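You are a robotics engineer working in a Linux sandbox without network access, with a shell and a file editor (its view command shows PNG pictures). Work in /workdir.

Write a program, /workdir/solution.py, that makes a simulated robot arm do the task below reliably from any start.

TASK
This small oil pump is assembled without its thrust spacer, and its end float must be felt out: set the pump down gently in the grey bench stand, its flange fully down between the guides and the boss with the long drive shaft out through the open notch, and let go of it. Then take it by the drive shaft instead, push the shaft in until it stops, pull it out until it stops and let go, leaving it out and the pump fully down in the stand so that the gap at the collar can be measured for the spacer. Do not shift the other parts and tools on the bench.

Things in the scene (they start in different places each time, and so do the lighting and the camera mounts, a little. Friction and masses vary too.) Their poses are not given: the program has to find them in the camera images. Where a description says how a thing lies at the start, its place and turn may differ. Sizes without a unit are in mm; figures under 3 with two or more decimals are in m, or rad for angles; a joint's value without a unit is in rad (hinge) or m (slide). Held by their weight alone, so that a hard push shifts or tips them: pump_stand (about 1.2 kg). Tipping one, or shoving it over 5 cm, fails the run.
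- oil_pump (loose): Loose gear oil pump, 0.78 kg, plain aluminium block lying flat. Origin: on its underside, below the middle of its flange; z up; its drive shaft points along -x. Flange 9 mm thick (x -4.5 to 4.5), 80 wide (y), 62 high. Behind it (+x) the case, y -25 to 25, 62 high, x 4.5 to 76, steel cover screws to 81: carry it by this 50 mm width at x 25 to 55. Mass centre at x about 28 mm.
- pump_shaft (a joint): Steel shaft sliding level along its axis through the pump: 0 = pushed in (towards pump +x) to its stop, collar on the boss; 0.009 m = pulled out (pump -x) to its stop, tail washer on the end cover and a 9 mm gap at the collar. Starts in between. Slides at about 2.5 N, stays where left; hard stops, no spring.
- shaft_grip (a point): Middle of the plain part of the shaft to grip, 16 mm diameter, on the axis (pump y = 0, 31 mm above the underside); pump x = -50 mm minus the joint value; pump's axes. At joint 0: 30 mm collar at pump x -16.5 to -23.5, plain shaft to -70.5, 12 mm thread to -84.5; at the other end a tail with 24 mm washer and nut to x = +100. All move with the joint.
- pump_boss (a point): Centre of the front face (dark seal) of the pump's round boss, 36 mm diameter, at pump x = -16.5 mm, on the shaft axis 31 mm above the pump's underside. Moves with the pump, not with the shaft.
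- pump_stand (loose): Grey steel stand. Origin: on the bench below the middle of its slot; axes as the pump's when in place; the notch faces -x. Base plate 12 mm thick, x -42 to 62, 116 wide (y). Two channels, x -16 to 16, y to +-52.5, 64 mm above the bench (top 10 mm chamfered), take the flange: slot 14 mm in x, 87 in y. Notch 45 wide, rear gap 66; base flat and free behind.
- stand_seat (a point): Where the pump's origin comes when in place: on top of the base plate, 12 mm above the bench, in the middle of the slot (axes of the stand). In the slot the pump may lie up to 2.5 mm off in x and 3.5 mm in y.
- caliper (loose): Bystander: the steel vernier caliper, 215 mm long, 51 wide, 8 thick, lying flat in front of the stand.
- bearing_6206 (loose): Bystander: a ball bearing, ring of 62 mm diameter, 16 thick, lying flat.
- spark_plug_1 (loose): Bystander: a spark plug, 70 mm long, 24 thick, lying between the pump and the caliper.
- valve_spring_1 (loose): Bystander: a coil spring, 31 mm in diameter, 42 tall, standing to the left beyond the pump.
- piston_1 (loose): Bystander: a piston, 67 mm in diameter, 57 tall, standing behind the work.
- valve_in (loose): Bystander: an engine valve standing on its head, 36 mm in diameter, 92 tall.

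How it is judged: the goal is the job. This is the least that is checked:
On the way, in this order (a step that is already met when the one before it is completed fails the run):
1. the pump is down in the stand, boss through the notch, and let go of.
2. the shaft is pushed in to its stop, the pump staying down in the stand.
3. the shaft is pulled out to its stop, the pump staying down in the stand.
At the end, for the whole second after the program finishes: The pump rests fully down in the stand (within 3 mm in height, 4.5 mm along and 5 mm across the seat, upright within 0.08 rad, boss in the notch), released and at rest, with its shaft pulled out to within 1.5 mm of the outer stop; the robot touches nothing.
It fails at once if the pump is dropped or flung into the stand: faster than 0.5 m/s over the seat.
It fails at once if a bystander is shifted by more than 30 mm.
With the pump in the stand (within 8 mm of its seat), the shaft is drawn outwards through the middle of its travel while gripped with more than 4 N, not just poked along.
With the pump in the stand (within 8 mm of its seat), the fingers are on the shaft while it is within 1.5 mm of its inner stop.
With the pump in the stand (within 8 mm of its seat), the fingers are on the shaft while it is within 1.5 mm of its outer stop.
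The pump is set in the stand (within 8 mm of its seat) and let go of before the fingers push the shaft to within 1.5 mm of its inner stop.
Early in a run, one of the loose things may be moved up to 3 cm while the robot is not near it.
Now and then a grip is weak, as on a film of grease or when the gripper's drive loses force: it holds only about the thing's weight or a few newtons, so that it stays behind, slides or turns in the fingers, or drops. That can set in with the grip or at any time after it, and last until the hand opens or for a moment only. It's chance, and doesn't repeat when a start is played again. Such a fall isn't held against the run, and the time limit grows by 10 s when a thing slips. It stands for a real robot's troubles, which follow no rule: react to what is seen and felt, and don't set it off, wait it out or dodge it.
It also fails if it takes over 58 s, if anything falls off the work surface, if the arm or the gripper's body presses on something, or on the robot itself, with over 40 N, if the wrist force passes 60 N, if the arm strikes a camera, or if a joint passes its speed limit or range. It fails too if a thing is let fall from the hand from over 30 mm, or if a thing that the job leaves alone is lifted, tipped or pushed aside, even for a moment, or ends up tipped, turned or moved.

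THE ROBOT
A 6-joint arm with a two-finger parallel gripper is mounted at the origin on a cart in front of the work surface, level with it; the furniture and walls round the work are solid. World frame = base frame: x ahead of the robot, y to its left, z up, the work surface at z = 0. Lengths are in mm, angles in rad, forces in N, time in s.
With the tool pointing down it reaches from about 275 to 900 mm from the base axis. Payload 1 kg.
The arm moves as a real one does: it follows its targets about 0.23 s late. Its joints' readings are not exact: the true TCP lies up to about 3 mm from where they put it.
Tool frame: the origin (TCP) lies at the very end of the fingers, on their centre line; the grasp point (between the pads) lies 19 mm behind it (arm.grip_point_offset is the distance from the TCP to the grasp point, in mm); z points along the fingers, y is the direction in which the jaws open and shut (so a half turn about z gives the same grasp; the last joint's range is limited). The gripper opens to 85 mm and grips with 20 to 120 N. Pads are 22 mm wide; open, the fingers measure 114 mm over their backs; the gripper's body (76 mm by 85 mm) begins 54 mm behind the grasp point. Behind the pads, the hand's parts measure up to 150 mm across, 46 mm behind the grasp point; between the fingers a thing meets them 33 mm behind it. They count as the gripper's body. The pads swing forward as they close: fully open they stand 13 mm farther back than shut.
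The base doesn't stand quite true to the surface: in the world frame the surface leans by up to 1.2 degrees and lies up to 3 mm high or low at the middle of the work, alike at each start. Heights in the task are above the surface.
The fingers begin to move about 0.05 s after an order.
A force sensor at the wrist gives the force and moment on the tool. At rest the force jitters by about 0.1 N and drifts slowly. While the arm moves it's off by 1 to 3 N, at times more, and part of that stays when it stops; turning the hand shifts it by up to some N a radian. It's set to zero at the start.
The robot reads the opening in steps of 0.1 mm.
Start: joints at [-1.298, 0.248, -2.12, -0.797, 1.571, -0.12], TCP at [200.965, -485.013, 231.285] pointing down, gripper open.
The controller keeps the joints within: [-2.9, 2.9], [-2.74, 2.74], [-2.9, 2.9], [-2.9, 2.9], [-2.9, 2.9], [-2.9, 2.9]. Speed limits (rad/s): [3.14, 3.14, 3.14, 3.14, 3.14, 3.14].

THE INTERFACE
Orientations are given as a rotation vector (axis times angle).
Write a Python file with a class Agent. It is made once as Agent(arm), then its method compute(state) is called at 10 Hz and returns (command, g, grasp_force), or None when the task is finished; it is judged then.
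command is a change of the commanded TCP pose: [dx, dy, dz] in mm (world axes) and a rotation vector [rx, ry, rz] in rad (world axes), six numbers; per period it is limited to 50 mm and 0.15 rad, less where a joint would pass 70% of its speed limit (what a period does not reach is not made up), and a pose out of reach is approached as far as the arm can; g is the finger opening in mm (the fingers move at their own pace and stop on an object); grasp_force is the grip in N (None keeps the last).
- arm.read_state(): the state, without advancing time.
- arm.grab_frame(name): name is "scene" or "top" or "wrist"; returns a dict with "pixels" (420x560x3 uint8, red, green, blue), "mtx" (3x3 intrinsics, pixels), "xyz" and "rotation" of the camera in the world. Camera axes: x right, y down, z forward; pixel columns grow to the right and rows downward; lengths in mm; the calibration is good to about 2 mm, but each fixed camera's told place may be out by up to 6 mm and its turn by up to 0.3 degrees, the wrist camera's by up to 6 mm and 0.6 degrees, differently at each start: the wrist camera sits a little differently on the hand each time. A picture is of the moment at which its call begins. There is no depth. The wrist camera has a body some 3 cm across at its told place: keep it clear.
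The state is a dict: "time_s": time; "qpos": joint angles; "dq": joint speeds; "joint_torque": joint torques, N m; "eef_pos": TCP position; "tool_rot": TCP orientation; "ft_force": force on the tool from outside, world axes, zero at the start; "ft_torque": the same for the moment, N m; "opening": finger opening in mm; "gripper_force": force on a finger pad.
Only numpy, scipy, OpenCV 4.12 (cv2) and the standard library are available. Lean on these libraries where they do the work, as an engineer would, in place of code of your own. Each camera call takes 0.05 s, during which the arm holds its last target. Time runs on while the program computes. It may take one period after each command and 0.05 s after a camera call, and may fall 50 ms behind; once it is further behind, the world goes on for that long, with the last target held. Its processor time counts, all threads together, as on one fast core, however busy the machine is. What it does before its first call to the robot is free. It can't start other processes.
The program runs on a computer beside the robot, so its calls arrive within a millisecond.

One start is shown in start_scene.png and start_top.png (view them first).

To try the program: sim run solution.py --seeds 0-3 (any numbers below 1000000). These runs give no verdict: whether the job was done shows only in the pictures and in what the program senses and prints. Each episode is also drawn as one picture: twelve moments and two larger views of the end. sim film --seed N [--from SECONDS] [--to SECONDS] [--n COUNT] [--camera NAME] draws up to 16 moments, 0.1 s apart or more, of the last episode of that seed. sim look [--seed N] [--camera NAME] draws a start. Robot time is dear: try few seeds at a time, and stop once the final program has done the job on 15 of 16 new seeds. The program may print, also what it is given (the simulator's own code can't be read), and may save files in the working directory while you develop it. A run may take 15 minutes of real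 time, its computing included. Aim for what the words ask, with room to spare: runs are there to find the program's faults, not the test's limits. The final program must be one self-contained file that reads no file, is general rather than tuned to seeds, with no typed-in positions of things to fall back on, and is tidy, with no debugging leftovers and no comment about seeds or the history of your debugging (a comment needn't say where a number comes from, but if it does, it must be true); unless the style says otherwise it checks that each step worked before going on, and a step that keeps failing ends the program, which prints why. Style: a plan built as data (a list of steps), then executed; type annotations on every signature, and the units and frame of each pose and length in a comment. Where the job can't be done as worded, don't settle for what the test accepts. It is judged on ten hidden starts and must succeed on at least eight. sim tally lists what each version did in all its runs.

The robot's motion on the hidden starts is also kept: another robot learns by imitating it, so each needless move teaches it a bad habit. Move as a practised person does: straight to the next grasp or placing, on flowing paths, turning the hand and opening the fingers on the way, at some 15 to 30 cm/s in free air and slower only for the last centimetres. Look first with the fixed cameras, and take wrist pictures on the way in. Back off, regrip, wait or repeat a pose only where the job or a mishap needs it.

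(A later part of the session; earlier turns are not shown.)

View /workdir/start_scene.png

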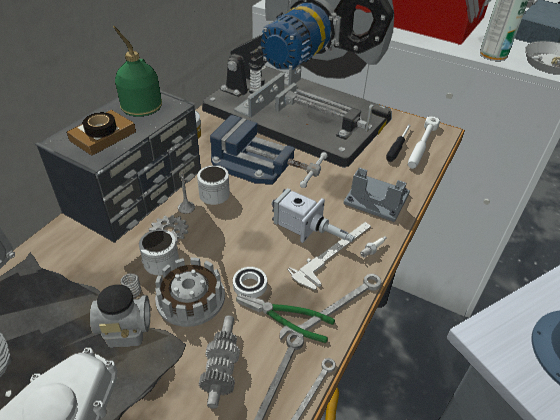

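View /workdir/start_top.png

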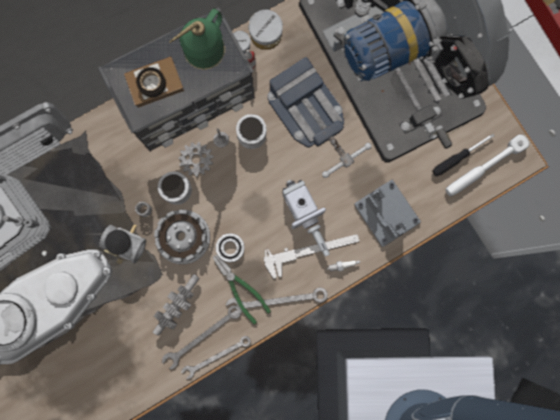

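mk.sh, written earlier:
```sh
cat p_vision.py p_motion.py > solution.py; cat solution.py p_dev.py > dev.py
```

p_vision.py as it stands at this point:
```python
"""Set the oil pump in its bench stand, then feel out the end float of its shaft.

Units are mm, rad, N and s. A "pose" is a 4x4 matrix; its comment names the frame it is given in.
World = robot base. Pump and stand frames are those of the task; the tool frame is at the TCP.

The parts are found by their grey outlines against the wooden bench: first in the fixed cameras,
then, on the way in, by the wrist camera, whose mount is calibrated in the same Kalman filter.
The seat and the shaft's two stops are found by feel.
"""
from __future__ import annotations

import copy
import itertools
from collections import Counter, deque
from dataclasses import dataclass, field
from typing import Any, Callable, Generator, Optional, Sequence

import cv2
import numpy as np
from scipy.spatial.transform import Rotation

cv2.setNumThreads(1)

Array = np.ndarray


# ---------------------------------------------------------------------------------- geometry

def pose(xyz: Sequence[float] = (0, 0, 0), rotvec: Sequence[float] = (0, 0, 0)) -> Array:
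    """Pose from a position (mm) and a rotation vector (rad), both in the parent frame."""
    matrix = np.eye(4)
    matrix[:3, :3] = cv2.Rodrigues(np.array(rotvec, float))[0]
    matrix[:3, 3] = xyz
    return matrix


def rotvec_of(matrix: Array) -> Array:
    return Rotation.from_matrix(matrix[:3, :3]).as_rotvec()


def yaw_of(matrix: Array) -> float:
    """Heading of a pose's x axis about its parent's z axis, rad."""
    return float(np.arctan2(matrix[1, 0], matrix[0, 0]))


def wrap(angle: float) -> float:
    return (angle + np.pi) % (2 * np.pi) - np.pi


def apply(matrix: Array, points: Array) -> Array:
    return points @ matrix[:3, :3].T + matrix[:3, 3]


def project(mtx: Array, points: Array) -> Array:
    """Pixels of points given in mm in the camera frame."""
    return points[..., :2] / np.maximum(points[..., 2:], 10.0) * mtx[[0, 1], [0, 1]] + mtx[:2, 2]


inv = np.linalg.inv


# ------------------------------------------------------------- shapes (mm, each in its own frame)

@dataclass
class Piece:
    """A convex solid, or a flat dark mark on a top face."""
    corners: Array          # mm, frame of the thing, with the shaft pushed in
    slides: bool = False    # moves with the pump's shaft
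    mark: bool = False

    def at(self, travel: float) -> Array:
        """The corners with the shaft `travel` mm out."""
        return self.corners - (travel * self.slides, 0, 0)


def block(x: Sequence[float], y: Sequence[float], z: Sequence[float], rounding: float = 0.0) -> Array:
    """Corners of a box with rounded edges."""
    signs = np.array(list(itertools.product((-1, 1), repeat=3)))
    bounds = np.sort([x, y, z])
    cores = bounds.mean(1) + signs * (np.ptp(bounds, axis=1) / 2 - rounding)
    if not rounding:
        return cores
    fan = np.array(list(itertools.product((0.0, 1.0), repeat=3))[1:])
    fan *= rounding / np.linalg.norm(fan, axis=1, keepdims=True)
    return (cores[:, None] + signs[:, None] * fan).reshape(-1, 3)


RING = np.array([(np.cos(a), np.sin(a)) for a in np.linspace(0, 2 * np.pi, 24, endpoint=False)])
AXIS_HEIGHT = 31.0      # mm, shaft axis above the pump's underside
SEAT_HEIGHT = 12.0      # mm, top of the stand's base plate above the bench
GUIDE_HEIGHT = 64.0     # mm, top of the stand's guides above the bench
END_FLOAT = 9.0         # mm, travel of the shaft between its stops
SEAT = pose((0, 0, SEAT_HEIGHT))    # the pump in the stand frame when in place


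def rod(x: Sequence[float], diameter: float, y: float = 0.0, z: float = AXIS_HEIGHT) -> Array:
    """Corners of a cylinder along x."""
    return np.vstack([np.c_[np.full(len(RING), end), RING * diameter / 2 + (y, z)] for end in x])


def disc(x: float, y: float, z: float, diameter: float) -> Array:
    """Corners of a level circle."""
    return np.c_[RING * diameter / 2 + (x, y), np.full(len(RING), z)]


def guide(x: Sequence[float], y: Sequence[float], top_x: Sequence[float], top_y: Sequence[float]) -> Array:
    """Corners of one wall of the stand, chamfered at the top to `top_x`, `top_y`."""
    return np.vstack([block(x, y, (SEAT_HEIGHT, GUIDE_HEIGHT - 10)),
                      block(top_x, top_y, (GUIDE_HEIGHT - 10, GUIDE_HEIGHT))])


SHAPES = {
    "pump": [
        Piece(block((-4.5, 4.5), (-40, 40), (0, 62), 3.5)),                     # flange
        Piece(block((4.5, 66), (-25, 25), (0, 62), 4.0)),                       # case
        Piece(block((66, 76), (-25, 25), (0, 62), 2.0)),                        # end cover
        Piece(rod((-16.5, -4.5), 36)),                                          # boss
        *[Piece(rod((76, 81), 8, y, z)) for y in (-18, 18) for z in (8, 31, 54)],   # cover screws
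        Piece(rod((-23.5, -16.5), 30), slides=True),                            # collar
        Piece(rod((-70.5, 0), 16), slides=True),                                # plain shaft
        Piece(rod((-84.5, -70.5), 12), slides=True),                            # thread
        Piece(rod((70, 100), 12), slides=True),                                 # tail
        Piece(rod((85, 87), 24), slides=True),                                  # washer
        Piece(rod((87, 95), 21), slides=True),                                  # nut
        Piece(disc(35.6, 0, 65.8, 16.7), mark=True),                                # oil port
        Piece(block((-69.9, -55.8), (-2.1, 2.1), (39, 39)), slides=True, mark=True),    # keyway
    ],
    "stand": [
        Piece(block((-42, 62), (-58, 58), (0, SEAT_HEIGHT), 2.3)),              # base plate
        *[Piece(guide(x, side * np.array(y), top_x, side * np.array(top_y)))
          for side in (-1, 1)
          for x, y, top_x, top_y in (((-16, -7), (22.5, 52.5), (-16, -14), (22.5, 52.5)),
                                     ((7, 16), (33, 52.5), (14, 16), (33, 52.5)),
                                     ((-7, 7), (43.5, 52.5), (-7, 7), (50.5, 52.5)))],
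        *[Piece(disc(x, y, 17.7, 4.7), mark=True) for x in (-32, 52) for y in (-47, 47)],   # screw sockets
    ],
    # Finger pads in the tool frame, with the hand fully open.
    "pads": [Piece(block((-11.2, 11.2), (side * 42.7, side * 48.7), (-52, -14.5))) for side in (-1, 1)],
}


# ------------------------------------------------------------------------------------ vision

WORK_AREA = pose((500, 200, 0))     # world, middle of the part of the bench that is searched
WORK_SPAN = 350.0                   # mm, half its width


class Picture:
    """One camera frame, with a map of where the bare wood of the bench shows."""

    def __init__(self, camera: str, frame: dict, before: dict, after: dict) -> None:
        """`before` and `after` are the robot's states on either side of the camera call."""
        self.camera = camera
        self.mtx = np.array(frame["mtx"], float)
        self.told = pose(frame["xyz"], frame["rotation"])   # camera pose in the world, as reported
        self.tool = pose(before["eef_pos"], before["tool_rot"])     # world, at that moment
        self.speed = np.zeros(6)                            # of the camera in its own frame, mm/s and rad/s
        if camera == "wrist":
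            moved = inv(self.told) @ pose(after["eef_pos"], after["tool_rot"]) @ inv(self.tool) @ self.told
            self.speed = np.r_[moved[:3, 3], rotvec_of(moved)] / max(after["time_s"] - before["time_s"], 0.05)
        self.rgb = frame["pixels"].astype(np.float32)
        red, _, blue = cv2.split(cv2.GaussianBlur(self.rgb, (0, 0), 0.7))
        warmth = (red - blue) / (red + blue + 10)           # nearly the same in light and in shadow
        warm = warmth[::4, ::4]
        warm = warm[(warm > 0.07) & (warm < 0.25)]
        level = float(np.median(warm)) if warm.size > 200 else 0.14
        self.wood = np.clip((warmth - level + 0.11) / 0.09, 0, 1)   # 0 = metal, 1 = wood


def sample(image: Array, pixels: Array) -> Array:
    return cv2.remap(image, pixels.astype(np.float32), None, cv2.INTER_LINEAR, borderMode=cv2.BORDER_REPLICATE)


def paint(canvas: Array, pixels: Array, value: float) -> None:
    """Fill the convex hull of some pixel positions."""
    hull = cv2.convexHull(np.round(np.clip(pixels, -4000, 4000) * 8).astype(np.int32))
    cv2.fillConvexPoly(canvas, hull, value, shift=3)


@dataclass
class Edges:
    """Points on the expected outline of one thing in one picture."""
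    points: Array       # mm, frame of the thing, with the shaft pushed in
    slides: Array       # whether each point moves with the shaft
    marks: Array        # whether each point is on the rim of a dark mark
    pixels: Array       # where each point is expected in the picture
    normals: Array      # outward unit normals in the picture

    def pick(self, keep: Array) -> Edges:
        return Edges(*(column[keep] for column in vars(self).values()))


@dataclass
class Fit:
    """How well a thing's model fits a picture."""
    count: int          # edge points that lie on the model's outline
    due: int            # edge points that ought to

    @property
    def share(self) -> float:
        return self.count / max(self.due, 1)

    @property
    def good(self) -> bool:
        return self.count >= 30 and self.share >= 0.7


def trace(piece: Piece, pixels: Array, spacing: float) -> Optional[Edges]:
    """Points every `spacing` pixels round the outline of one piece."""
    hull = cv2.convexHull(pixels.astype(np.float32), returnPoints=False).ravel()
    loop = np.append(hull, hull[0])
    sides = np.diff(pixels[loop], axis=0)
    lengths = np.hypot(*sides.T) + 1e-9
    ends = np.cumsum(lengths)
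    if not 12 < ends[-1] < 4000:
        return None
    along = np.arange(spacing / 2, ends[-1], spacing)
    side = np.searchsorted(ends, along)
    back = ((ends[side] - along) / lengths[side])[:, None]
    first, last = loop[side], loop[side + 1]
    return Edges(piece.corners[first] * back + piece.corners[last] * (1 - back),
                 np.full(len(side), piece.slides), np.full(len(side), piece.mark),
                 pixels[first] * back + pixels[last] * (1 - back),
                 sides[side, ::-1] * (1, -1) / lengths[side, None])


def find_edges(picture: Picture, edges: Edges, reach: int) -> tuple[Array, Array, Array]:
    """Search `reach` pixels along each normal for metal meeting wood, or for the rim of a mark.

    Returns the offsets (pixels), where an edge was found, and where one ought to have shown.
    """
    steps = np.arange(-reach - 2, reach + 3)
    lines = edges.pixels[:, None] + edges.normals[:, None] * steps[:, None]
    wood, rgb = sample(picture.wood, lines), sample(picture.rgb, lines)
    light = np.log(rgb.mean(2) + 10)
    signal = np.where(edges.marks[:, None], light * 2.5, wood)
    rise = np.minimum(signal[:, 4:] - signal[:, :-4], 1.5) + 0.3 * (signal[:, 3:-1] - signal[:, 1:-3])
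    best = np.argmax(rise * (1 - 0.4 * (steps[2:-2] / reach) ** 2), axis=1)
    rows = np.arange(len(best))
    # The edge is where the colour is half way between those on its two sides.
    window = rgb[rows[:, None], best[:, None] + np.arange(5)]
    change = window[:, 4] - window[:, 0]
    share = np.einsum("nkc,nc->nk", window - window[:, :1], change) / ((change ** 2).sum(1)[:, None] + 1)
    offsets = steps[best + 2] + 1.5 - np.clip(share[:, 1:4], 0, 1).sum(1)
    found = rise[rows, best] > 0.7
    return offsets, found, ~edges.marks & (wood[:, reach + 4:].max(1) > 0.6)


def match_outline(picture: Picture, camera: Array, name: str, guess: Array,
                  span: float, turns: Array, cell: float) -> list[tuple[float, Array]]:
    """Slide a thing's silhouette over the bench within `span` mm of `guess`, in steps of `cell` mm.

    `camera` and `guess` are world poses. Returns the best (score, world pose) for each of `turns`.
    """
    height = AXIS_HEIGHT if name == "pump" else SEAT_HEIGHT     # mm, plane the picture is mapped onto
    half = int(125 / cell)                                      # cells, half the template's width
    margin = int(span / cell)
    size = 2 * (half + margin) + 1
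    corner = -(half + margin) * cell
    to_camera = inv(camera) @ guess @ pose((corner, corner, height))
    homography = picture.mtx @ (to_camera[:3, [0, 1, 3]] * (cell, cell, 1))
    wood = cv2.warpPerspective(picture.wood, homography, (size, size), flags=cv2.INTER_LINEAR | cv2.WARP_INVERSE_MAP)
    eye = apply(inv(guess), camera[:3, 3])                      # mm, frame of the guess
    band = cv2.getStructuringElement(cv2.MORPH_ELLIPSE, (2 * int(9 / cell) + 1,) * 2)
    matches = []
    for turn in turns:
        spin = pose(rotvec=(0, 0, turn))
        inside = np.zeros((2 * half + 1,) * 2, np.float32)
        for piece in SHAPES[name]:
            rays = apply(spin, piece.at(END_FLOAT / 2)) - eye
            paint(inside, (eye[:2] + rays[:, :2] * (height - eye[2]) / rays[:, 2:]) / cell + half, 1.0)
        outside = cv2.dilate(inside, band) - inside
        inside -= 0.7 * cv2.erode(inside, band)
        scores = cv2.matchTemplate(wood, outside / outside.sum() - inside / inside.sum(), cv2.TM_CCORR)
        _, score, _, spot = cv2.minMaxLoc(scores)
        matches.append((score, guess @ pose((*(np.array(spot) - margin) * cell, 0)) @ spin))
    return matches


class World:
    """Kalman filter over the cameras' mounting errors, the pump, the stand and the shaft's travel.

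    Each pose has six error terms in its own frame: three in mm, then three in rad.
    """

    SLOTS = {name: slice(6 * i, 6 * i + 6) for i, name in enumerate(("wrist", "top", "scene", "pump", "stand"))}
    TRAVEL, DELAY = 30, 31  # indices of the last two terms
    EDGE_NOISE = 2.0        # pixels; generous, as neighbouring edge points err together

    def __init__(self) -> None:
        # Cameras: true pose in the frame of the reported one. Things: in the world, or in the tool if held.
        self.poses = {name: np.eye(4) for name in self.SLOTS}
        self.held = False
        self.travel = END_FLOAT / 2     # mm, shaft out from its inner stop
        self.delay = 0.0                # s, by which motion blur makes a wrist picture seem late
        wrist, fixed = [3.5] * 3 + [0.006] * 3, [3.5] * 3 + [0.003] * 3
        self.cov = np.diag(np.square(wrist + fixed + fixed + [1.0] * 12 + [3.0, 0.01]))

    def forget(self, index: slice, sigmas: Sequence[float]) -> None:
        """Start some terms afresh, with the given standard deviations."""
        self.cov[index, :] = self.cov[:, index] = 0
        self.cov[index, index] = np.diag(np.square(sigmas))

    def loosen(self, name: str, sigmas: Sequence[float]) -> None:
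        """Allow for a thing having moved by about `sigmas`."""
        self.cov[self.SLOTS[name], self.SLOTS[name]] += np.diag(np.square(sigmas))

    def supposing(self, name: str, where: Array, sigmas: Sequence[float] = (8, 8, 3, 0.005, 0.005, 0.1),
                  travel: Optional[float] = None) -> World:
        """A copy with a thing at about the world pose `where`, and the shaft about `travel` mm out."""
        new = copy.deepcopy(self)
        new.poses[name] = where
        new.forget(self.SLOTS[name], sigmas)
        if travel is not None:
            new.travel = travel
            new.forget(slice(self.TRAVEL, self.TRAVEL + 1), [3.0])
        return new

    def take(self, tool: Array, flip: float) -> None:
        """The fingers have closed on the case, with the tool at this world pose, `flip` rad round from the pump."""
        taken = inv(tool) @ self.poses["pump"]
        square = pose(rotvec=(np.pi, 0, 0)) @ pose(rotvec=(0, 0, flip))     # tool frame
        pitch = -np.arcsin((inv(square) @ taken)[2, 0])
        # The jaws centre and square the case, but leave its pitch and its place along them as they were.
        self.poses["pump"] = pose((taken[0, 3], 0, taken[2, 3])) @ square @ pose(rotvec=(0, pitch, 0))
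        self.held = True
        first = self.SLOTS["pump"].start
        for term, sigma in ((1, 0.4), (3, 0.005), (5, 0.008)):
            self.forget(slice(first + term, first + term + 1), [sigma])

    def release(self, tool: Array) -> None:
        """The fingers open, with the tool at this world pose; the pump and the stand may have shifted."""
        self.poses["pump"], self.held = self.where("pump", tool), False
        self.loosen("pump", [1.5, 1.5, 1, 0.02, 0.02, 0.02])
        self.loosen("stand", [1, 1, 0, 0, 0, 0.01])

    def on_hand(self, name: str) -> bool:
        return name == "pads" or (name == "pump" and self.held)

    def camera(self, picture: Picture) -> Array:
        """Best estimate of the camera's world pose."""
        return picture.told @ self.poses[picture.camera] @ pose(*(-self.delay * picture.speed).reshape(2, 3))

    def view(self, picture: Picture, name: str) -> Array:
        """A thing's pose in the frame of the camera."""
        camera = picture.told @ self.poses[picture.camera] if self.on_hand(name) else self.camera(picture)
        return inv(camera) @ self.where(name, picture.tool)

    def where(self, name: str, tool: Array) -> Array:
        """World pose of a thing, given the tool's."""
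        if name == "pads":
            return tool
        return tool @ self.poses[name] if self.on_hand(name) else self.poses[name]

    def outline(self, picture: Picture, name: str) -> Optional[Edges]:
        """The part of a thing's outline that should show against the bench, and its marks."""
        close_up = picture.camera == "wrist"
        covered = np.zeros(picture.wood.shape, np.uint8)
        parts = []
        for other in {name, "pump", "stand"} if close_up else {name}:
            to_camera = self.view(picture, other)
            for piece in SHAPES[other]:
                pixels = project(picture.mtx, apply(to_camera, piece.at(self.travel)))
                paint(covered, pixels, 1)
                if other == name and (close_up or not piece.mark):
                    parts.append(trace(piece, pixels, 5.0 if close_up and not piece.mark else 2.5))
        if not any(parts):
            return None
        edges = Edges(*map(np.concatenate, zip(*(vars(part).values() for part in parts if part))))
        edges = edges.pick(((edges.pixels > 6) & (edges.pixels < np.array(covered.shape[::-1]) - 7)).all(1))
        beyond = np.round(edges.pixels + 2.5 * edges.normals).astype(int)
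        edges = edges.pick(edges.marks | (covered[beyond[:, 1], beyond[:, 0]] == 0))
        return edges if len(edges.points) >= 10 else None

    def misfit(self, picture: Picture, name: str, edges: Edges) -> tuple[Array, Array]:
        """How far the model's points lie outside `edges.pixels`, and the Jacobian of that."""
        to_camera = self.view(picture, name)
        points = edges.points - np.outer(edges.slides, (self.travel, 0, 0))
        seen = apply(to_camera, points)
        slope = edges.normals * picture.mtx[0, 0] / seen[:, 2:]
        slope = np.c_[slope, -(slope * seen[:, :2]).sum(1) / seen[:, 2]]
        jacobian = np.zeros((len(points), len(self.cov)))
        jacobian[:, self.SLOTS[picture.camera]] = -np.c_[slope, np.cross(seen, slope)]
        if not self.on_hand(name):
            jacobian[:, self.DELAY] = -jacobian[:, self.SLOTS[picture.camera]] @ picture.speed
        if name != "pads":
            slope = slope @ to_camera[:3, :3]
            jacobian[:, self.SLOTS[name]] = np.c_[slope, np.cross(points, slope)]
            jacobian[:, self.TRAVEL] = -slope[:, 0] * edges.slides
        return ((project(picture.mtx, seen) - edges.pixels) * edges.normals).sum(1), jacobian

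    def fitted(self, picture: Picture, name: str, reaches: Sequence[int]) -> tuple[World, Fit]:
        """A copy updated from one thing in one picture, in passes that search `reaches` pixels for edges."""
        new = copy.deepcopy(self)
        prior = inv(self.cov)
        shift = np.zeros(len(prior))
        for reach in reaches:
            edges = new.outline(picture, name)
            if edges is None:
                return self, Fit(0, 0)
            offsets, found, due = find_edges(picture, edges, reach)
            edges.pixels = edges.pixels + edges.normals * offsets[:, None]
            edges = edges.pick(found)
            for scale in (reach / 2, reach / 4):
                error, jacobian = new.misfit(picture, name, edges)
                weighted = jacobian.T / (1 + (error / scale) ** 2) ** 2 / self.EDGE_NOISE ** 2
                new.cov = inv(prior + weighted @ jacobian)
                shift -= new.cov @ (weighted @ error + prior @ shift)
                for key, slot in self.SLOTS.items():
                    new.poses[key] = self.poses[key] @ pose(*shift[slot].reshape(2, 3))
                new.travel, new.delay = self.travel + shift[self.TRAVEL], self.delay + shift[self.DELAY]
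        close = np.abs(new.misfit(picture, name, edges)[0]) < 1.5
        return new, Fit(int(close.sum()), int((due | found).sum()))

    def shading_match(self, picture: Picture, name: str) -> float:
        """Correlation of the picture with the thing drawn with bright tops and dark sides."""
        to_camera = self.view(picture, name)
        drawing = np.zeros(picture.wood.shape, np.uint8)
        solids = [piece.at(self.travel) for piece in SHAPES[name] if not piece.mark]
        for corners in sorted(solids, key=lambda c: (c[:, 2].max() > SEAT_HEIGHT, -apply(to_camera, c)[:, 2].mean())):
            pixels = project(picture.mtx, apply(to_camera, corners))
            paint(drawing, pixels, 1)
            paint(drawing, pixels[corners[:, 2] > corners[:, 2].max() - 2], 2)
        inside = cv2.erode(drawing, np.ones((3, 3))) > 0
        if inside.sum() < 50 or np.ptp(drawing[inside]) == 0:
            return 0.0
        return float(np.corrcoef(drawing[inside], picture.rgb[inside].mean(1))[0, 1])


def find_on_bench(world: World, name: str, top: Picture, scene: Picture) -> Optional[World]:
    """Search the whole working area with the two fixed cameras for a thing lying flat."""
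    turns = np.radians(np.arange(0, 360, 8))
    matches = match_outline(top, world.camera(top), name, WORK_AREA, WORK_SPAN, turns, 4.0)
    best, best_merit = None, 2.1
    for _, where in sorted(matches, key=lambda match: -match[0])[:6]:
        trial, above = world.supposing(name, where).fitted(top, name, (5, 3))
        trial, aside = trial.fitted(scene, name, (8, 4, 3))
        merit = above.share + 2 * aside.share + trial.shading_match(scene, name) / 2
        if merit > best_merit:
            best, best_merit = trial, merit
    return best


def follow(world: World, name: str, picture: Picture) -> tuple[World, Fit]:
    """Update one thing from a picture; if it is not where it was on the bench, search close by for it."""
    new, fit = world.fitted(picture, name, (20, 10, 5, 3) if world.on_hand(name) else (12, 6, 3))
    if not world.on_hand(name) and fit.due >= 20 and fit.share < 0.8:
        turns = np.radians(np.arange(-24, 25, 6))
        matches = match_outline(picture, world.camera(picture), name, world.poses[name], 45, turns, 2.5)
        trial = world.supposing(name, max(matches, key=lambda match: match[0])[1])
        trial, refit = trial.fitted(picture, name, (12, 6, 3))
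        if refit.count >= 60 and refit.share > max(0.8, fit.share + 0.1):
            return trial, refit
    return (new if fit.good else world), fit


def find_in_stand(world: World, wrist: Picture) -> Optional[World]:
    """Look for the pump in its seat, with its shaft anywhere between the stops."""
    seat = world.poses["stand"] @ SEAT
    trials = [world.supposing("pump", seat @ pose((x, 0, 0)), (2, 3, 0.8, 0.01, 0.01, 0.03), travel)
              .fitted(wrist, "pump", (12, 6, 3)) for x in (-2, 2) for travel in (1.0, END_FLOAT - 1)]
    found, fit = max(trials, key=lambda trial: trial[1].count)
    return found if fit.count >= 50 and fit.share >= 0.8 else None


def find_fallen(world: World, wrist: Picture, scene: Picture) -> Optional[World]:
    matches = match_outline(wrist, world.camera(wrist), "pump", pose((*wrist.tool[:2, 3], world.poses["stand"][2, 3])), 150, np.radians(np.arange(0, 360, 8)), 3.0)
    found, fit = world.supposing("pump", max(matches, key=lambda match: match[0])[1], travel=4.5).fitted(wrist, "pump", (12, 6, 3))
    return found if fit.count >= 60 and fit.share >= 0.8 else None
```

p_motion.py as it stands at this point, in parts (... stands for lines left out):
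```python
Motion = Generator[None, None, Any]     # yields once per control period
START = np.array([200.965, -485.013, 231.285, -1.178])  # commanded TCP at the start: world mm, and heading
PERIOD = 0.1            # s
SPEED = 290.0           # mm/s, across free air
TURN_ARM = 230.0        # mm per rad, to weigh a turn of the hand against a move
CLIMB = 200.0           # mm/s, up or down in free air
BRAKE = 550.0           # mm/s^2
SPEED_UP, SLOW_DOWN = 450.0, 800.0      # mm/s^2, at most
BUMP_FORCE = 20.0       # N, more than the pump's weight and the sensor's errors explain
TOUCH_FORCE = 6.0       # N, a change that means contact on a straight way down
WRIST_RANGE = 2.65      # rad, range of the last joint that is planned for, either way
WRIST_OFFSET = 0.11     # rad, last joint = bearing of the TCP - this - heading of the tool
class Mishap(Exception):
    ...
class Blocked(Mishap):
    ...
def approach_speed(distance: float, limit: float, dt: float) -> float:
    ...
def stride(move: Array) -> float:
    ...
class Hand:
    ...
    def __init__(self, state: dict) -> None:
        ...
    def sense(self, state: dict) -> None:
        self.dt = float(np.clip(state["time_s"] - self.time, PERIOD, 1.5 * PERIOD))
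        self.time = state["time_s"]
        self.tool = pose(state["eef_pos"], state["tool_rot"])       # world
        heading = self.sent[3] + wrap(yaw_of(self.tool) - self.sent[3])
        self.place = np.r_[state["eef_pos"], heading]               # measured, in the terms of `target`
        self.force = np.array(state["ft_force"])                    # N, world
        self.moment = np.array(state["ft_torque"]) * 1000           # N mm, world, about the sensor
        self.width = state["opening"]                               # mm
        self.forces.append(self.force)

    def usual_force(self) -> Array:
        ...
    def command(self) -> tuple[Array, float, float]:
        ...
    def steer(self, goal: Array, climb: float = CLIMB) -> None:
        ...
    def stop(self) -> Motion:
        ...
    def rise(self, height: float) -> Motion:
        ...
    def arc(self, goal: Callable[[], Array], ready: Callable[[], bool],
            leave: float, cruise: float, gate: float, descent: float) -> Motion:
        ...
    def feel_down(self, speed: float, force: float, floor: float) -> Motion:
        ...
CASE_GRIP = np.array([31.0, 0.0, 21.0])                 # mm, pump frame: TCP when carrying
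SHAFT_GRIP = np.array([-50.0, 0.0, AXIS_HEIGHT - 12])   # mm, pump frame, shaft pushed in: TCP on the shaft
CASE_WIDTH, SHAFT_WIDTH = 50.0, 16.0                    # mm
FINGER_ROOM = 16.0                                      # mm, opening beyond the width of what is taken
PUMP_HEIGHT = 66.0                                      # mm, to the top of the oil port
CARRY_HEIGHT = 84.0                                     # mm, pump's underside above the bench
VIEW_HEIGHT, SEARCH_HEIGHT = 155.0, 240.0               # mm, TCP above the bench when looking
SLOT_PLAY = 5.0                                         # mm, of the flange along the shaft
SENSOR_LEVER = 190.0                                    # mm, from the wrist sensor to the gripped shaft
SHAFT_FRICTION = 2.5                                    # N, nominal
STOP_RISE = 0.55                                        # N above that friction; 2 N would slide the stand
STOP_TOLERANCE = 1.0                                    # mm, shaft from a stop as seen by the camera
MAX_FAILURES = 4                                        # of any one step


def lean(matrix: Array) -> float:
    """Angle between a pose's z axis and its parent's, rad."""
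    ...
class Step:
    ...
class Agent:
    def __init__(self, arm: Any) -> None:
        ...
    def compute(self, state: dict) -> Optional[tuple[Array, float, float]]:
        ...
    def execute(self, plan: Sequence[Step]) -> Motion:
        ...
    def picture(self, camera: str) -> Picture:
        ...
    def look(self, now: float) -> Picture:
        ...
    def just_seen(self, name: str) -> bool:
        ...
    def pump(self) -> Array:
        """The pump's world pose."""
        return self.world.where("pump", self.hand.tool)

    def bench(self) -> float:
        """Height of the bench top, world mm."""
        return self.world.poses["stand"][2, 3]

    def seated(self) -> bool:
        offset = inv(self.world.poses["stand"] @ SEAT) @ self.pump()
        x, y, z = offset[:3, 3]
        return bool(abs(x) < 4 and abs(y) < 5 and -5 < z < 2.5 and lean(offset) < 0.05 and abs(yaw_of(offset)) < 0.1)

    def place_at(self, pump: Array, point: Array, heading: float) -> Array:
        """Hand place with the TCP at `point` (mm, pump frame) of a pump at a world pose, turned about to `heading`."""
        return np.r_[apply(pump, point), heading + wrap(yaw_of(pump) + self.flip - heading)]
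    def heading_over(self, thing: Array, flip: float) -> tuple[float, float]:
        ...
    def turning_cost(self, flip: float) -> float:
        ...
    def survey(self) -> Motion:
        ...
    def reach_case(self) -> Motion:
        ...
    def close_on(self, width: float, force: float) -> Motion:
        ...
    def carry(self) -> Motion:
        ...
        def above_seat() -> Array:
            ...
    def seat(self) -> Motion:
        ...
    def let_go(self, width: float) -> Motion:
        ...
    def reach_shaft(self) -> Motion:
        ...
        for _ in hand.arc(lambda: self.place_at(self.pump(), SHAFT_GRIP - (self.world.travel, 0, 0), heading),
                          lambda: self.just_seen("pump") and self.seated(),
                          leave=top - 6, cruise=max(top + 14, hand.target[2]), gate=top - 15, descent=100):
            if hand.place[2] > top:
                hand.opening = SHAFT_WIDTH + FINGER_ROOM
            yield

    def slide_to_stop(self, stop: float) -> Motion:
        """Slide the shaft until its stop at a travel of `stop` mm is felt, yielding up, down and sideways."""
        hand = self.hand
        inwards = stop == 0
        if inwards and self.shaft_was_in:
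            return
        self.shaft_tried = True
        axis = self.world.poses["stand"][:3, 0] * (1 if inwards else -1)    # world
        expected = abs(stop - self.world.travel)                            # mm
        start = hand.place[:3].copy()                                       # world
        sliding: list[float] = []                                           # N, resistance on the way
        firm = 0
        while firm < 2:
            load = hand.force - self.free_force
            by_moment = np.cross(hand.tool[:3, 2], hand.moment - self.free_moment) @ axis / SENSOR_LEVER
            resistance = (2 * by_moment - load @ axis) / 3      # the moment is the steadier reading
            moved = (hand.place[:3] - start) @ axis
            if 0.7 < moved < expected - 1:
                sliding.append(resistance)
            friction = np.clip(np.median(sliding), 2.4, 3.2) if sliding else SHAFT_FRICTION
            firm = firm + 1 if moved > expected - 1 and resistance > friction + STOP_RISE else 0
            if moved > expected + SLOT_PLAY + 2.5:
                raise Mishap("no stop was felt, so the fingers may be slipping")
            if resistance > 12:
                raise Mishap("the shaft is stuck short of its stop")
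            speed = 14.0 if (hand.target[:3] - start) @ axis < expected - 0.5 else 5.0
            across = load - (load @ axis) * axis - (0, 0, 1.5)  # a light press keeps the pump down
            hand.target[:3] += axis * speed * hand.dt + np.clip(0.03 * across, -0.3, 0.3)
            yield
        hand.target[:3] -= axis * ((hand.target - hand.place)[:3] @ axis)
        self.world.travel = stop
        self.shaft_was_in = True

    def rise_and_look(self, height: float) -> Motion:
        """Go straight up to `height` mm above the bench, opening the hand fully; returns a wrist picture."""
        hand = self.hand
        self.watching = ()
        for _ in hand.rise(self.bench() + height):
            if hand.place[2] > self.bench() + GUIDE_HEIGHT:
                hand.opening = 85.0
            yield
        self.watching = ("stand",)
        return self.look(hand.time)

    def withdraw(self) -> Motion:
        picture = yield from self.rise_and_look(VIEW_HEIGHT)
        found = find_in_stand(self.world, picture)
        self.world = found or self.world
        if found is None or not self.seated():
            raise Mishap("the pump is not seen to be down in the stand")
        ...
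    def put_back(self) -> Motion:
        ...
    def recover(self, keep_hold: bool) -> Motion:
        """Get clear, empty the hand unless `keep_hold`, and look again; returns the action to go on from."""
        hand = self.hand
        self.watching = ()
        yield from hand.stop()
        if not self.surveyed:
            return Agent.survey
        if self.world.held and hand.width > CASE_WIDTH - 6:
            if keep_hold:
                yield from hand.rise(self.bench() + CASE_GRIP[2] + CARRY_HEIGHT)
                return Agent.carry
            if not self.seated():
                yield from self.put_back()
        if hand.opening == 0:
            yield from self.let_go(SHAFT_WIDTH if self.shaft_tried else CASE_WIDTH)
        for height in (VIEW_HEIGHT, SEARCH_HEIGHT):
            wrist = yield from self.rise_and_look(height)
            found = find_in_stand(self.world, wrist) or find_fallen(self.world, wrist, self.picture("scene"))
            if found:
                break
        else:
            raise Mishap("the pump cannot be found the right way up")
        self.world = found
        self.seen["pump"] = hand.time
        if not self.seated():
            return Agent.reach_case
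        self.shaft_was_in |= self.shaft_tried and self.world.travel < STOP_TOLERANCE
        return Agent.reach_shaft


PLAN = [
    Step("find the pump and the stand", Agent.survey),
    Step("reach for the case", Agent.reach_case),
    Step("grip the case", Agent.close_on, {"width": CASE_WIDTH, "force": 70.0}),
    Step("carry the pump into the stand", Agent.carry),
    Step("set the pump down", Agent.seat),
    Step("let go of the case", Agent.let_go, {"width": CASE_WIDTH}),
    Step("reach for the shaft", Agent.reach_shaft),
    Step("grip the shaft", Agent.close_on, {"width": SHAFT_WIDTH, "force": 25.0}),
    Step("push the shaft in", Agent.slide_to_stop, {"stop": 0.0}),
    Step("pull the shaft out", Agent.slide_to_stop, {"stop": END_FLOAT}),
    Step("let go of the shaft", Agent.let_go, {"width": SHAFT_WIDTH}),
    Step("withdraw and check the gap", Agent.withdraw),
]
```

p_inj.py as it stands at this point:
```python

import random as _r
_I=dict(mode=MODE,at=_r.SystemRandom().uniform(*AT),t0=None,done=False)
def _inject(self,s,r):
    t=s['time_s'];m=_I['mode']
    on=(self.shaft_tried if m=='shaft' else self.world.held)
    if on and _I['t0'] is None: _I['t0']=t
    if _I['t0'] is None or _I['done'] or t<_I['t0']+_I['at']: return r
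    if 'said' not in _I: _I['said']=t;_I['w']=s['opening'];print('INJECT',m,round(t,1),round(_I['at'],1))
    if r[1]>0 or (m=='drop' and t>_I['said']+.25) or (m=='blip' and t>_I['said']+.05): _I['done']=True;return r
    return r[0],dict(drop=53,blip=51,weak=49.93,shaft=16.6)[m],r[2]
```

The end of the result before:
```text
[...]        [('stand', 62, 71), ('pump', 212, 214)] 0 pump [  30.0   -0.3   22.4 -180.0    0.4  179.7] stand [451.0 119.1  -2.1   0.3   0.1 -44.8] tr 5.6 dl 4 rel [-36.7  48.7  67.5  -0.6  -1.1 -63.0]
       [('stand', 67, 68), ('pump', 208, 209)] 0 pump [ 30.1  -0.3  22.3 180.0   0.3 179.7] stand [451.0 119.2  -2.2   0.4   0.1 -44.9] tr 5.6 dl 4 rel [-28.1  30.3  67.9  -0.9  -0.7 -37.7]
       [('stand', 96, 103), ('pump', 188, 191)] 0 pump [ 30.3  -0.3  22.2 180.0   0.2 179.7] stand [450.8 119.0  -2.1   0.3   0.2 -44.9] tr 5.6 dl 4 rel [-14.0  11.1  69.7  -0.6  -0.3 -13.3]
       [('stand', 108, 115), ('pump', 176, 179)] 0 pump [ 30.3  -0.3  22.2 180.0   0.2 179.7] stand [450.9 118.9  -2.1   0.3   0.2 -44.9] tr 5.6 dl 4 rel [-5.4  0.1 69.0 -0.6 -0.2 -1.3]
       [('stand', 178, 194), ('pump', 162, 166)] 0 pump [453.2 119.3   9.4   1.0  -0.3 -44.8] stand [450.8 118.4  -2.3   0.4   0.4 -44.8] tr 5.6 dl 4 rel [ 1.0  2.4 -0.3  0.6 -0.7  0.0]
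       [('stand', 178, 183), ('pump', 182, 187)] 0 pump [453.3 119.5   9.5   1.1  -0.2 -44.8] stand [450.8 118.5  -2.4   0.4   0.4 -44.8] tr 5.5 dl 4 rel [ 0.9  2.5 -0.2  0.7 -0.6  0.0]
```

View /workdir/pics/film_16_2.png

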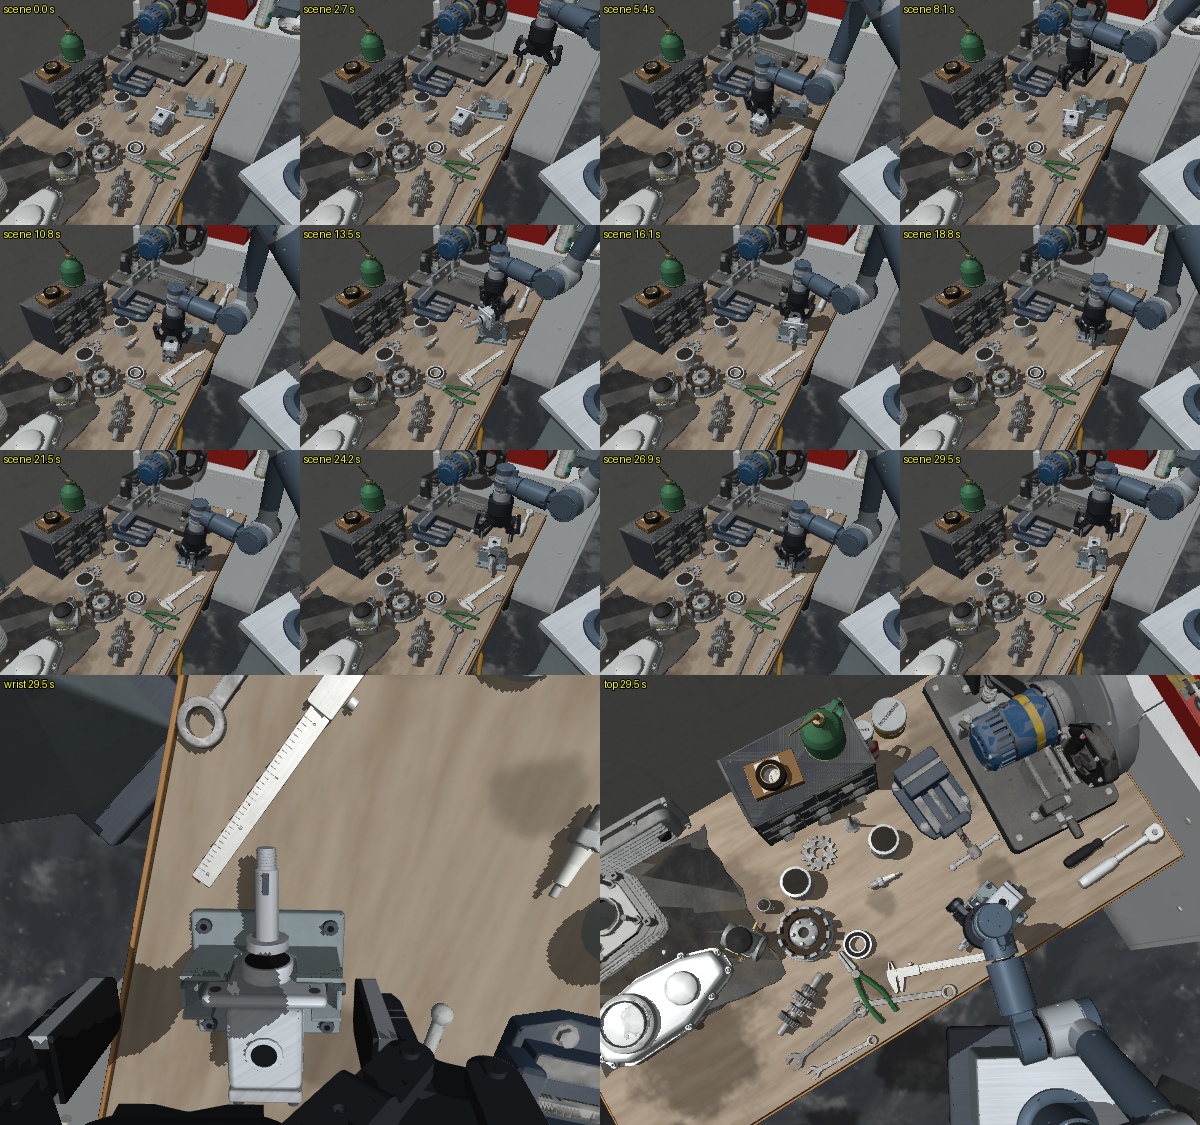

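```bash
cd /workdir; python - <<'E'
def sub(s,a,b):
    assert s.count(a)==1,(s.count(a),a); return s.replace(a,b)
s=open('p_vision.py').read()
s=s[:s.index("def find_fallen")]+'''def find_fallen(world: World, wrist: Picture) -> Optional[World]:
    """Look for the pump on the bench below the hand: lying flat, or else leaning on something."""
    below = pose((*wrist.tool[:2, 3], world.poses["stand"][2, 3]))      # world
    matches = match_outline(wrist, world.camera(wrist), "pump", below, 180, np.radians(np.arange(0, 360, 8)), 3.0)
    places = [where for _, where in sorted(matches, key=lambda match: -match[0])[:4]]
    for raised, sigmas in (([0], FLAT), ([8, 25, 45], (8, 8, 12, 0.15, 0.15, 0.1))):
        eye = world.camera(wrist)[:3, 3]
        trials = []
        for where, height in itertools.product(places, raised):
            towards = eye - apply(where, np.array([0, 0, AXIS_HEIGHT]))
            guess = pose(towards * height / towards[2]) @ where        # higher up on the same line of sight
            trial = world.supposing("pump", guess, sigmas, END_FLOAT / 2)
            trials.append(trial.fitted(wrist, "pump", (20, 12, 8, 5, 3)))
        found, fit = max(trials, key=lambda trial: trial[1].count * trial[1].share)
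        if fit.count >= 70 and fit.share >= 0.8:
            return found
    return None
'''
s=sub(s,"sigmas: Sequence[float] = (8, 8, 3, 0.005, 0.005, 0.1),","sigmas: Sequence[float] = FLAT,")
s=sub(s,"WORK_SPAN = 350.0                   # mm, half its width\n","WORK_SPAN = 350.0                   # mm, half its width\nFLAT = (8, 8, 3, 0.005, 0.005, 0.1)  # mm and rad, own frame: doubt in a first guess at a thing lying flat\n")
open('p_vision.py','w').write(s)

s=open('p_motion.py').read()
s=sub(s,"        self.forces.append(self.force)\n",'        self.pad_force = state["gripper_force"]                     # N\n        self.forces.append(self.force)\n')
s=sub(s,"SLOT_PLAY = 5.0                                         # mm, of the flange along the shaft","SLOT_PLAY = 2.5                                         # mm, of the flange along the shaft, either way")
s=sub(s,"STOP_RISE = 0.55                                        # N above that friction; 2 N would slide the stand","STOP_RISE = 0.55                                        # N above that friction; little more slides the stand")
s=sub(s,'''    def seated(self) -> bool:
        offset = inv(self.world.poses["stand"] @ SEAT) @ self.pump()
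''','''    def off_seat(self) -> Array:
        """The pump's pose in the frame it would have in the middle of its seat."""
        return inv(self.world.poses["stand"] @ SEAT) @ self.pump()

    def seated(self) -> bool:
        offset = self.off_seat()
''')
a=s.index("    def slide_to_stop(");b=s.index("    def rise_and_look(")
s=s[:a]+'''    def slide_to_stop(self, stop: float) -> Motion:
        """Slide the shaft until its stop at a travel of `stop` mm is felt, yielding up, down and sideways.

        The pump goes along until its flange meets the guides, so that play is part of the stroke.
        """
        hand = self.hand
        way = 1.0 if stop == 0 else -1.0                    # along the stand's x axis
        if way > 0 and self.shaft_was_in:
            return
        self.shaft_tried = True
        axis = way * self.world.poses["stand"][:3, 0]       # world
        play = float(np.clip(SLOT_PLAY - way * self.off_seat()[0, 3], 0, 2 * SLOT_PLAY))    # mm
        stroke = abs(stop - self.world.travel) + play       # mm
        start = hand.place[:3] @ axis                       # mm, world, along the axis
        sliding: list[float] = []                           # N, resistance on the way
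        firm = 0                                            # periods in a row against the stop
        while firm < 2:
            load = hand.force - self.free_force
            by_moment = np.cross(hand.tool[:3, 2], hand.moment - self.free_moment) @ axis / SENSOR_LEVER
            resistance = (2 * by_moment - load @ axis) / 3  # the moment is the steadier reading
            start = min(start, hand.place[:3] @ axis)
            moved = hand.place[:3] @ axis - start
            if 0.7 < moved < stroke - 1:
                sliding.append(resistance)
            friction = np.clip(np.median(sliding or [0.0]), SHAFT_FRICTION, 1.3 * SHAFT_FRICTION)
            at_stop = moved > stroke - 1 and resistance > friction + STOP_RISE
            at_stop |= moved > stroke - play - 1 and resistance > 2.5 * SHAFT_FRICTION
            firm = firm + 1 if at_stop else 0
            if hand.pad_force < 8:
                self.shaft_was_in = False
                raise Mishap("the grip has gone weak")
            if moved > stroke + 5.5:
                raise Mishap("no stop was felt, so the fingers may be slipping")
            if not at_stop and (resistance > 12 or hand.target[:3] @ axis - start > stroke + 15):
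                raise Mishap("the shaft is stuck short of its stop")
            speed = 14.0 if hand.target[:3] @ axis - start < stroke else 5.0
            across = load - (load @ axis) * axis - (0, 0, 2)    # a light press keeps the stand from sliding
            hand.target[:3] += axis * speed * hand.dt + np.clip(0.03 * across, -0.3, 0.3)
            yield
        hand.target[:3] -= axis * ((hand.target - hand.place)[:3] @ axis)
        self.world.poses["pump"] = pose(axis * play) @ self.pump()
        self.world.travel = stop
        self.shaft_was_in = True

'''+s[b:]
s=sub(s,'''        self.watching = ("stand",)
''','''        self.watching = ("stand",)
        self.world.loosen("stand", [3, 3, 0, 0, 0, 0.05])
''')
s=sub(s,'find_fallen(self.world, wrist, self.picture("scene"))','find_fallen(self.world, wrist)')
s=sub(s,'''        self.shaft_was_in |= self.shaft_tried''','''        if self.shaft_was_in and self.world.travel >= END_FLOAT - STOP_TOLERANCE:
            return Agent.withdraw
        self.shaft_was_in |= self.shaft_tried''')
open('p_motion.py','w').write(s)
s=open('p_inj.py').read()
s=s.replace("    if on and","    if m=='near': on=on and np.linalg.norm(self.off_seat()[:2,3])<_I.setdefault('d',_r.SystemRandom().uniform(50,130))\n    if on and").replace("m=='drop' and","m in('drop','near') and").replace("drop=53,","drop=53,near=53,")
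open('p_inj.py','w').write(s)
open('inj.sh','w').write('''(cat dev.py; echo "MODE='$1';AT=($2,$3)"; cat p_inj.py) > inj.py; sim run inj.py --seeds $4 | grep -v '^seed.*drawn'\n''')
E
sh mk.sh; sh inj.sh near 0 0 7,9; sh inj.sh weak 0 1.5 8,10; sh inj.sh shaft 0.5 2.5 12
```

```text
seed 7: ran (11.5 s, 0.8 s of it while the program computed)
  peaks (forces smoothed over 0.04 s; joint_speed as a share of its limit): {'wrist_N': 9.63, 'joint_speed': 0.56}
  printed:
    /workdir/data/run_1799222888_5551.pkl
      0.0 s  find the pump and the stand
      0.0 s  reach for the case
      4.6 s  grip the case
      5.0 s  carry the pump into the stand
    INJECT near 6.7 0.0
      7.0 s  could not carry the pump into the stand: the pump's weight has left the hand
    Giving up: the pump cannot be found the right way up
    flip 3.1 rel [ 2.5 -2.  72. ]
seed 9: ran (17.35 s, 0.9 s of it while the program computed)
  peaks (forces smoothed over 0.04 s; joint_speed as a share of its limit): {'wrist_N': 11.52, 'joint_speed': 0.56}
  printed:
    /workdir/data/run_1799222888_5552.pkl
      0.0 s  find the pump and the stand
      0.0 s  reach for the case
      4.8 s  grip the case
      5.4 s  carry the pump into the stand
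      6.0 s  could not carry the pump into the stand: the pump's weight has left the hand
      7.7 s  reach for the case
      9.1 s  grip the case
      9.6 s  carry the pump into the stand
    INJECT near 12.5 0.0
     12.8 s  could not carry the pump into the stand: the pump's weight has left the hand
    Giving up: the pump cannot be found the right way up
    flip 3.1 rel [-3.5  7.5 73.1]
2 run
seed 8: ran (25.82 s, 0.62 s of it while the program computed)
  peaks (forces smoothed over 0.04 s; joint_speed as a share of its limit): {'wrist_N': 10.23, 'joint_speed': 0.27}
  printed:
    /workdir/data/run_1799222951_5601.pkl
      0.0 s  find the pump and the stand
      0.0 s  reach for the case
      4.8 s  grip the case
      5.4 s  carry the pump into the stand
    INJECT weak 5.6 0.1
      6.2 s  could not carry the pump into the stand: the pump's weight has left the hand
      9.3 s  reach for the case
     10.5 s  grip the case
     11.1 s  carry the pump into the stand
     11.7 s  could not carry the pump into the stand: the pump's weight has left the hand
     13.3 s  reach for the case
     14.8 s  grip the case
     15.2 s  carry the pump into the stand
     18.1 s  set the pump down
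     18.6 s  let go of the case
     18.7 s  reach for the shaft
     20.4 s  grip the shaft
     20.9 s  push the shaft in
     21.8 s  pull the shaft out
     23.2 s  let go of the shaft
     23.3 s  withdraw and check the gap
    Done: the pump is seated, with a gap of 9.1 mm seen at the collar
    flip 0.0 rel [-2.3 -0.1 -0. ]
seed 10: ran (37.24 s, 0.59 s of it while the program computed)
  peaks (forces smoothed over 0.04 s; joint_speed as a share of its limit): {'wrist_N': 11.78, 'joint_speed': 0.53}
  printed:
    /workdir/data/run_1799222951_5602.pkl
      0.0 s  find the pump and the stand
      0.0 s  reach for the case
      4.7 s  grip the case
      5.3 s  carry the pump into the stand
    INJECT weak 6.5 1.2
      6.9 s  could not carry the pump into the stand: the pump is not straight in the fingers
     13.5 s  reach for the case
     16.8 s  grip the case
     17.2 s  carry the pump into the stand
     17.8 s  could not carry the pump into the stand: the pump is not straight in the fingers
     22.7 s  reach for the case
     23.9 s  grip the case
     24.5 s  carry the pump into the stand
     29.1 s  set the pump down
     29.7 s  let go of the case
     29.8 s  reach for the shaft
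     31.6 s  grip the shaft
     32.2 s  push the shaft in
     33.2 s  pull the shaft out
     34.7 s  let go of the shaft
     34.8 s  withdraw and check the gap
    Done: the pump is seated, with a gap of 8.8 mm seen at the collar
    flip 3.1 rel [-2.3  1.4 -0. ]
2 run
seed 12: ran (24.59 s, 0.34 s of it while the program computed)
  peaks (forces smoothed over 0.04 s; joint_speed as a share of its limit): {'wrist_N': 11.23, 'joint_speed': 0.39}
  printed:
    /workdir/data/run_1799223023_5653.pkl
      0.0 s  find the pump and the stand
      0.0 s  reach for the case
      4.7 s  grip the case
      5.3 s  carry the pump into the stand
      9.2 s  set the pump down
      9.9 s  let go of the case
     10.0 s  reach for the shaft
     11.7 s  grip the shaft
     12.3 s  push the shaft in
     13.4 s  pull the shaft out
    INJECT shaft 14.5 2.1
     14.6 s  could not pull the shaft out: the grip has gone weak
     16.2 s  reach for the shaft
     17.4 s  grip the shaft
     17.9 s  push the shaft in
     19.3 s  pull the shaft out
     21.5 s  could not pull the shaft out: no stop was felt, so the fingers may be slipping
     23.2 s  withdraw and check the gap
    Done: the pump is seated, with a gap of 9.4 mm seen at the collar
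    flip 0.0 rel [-1.8  0.3  0. ]
1 run
```

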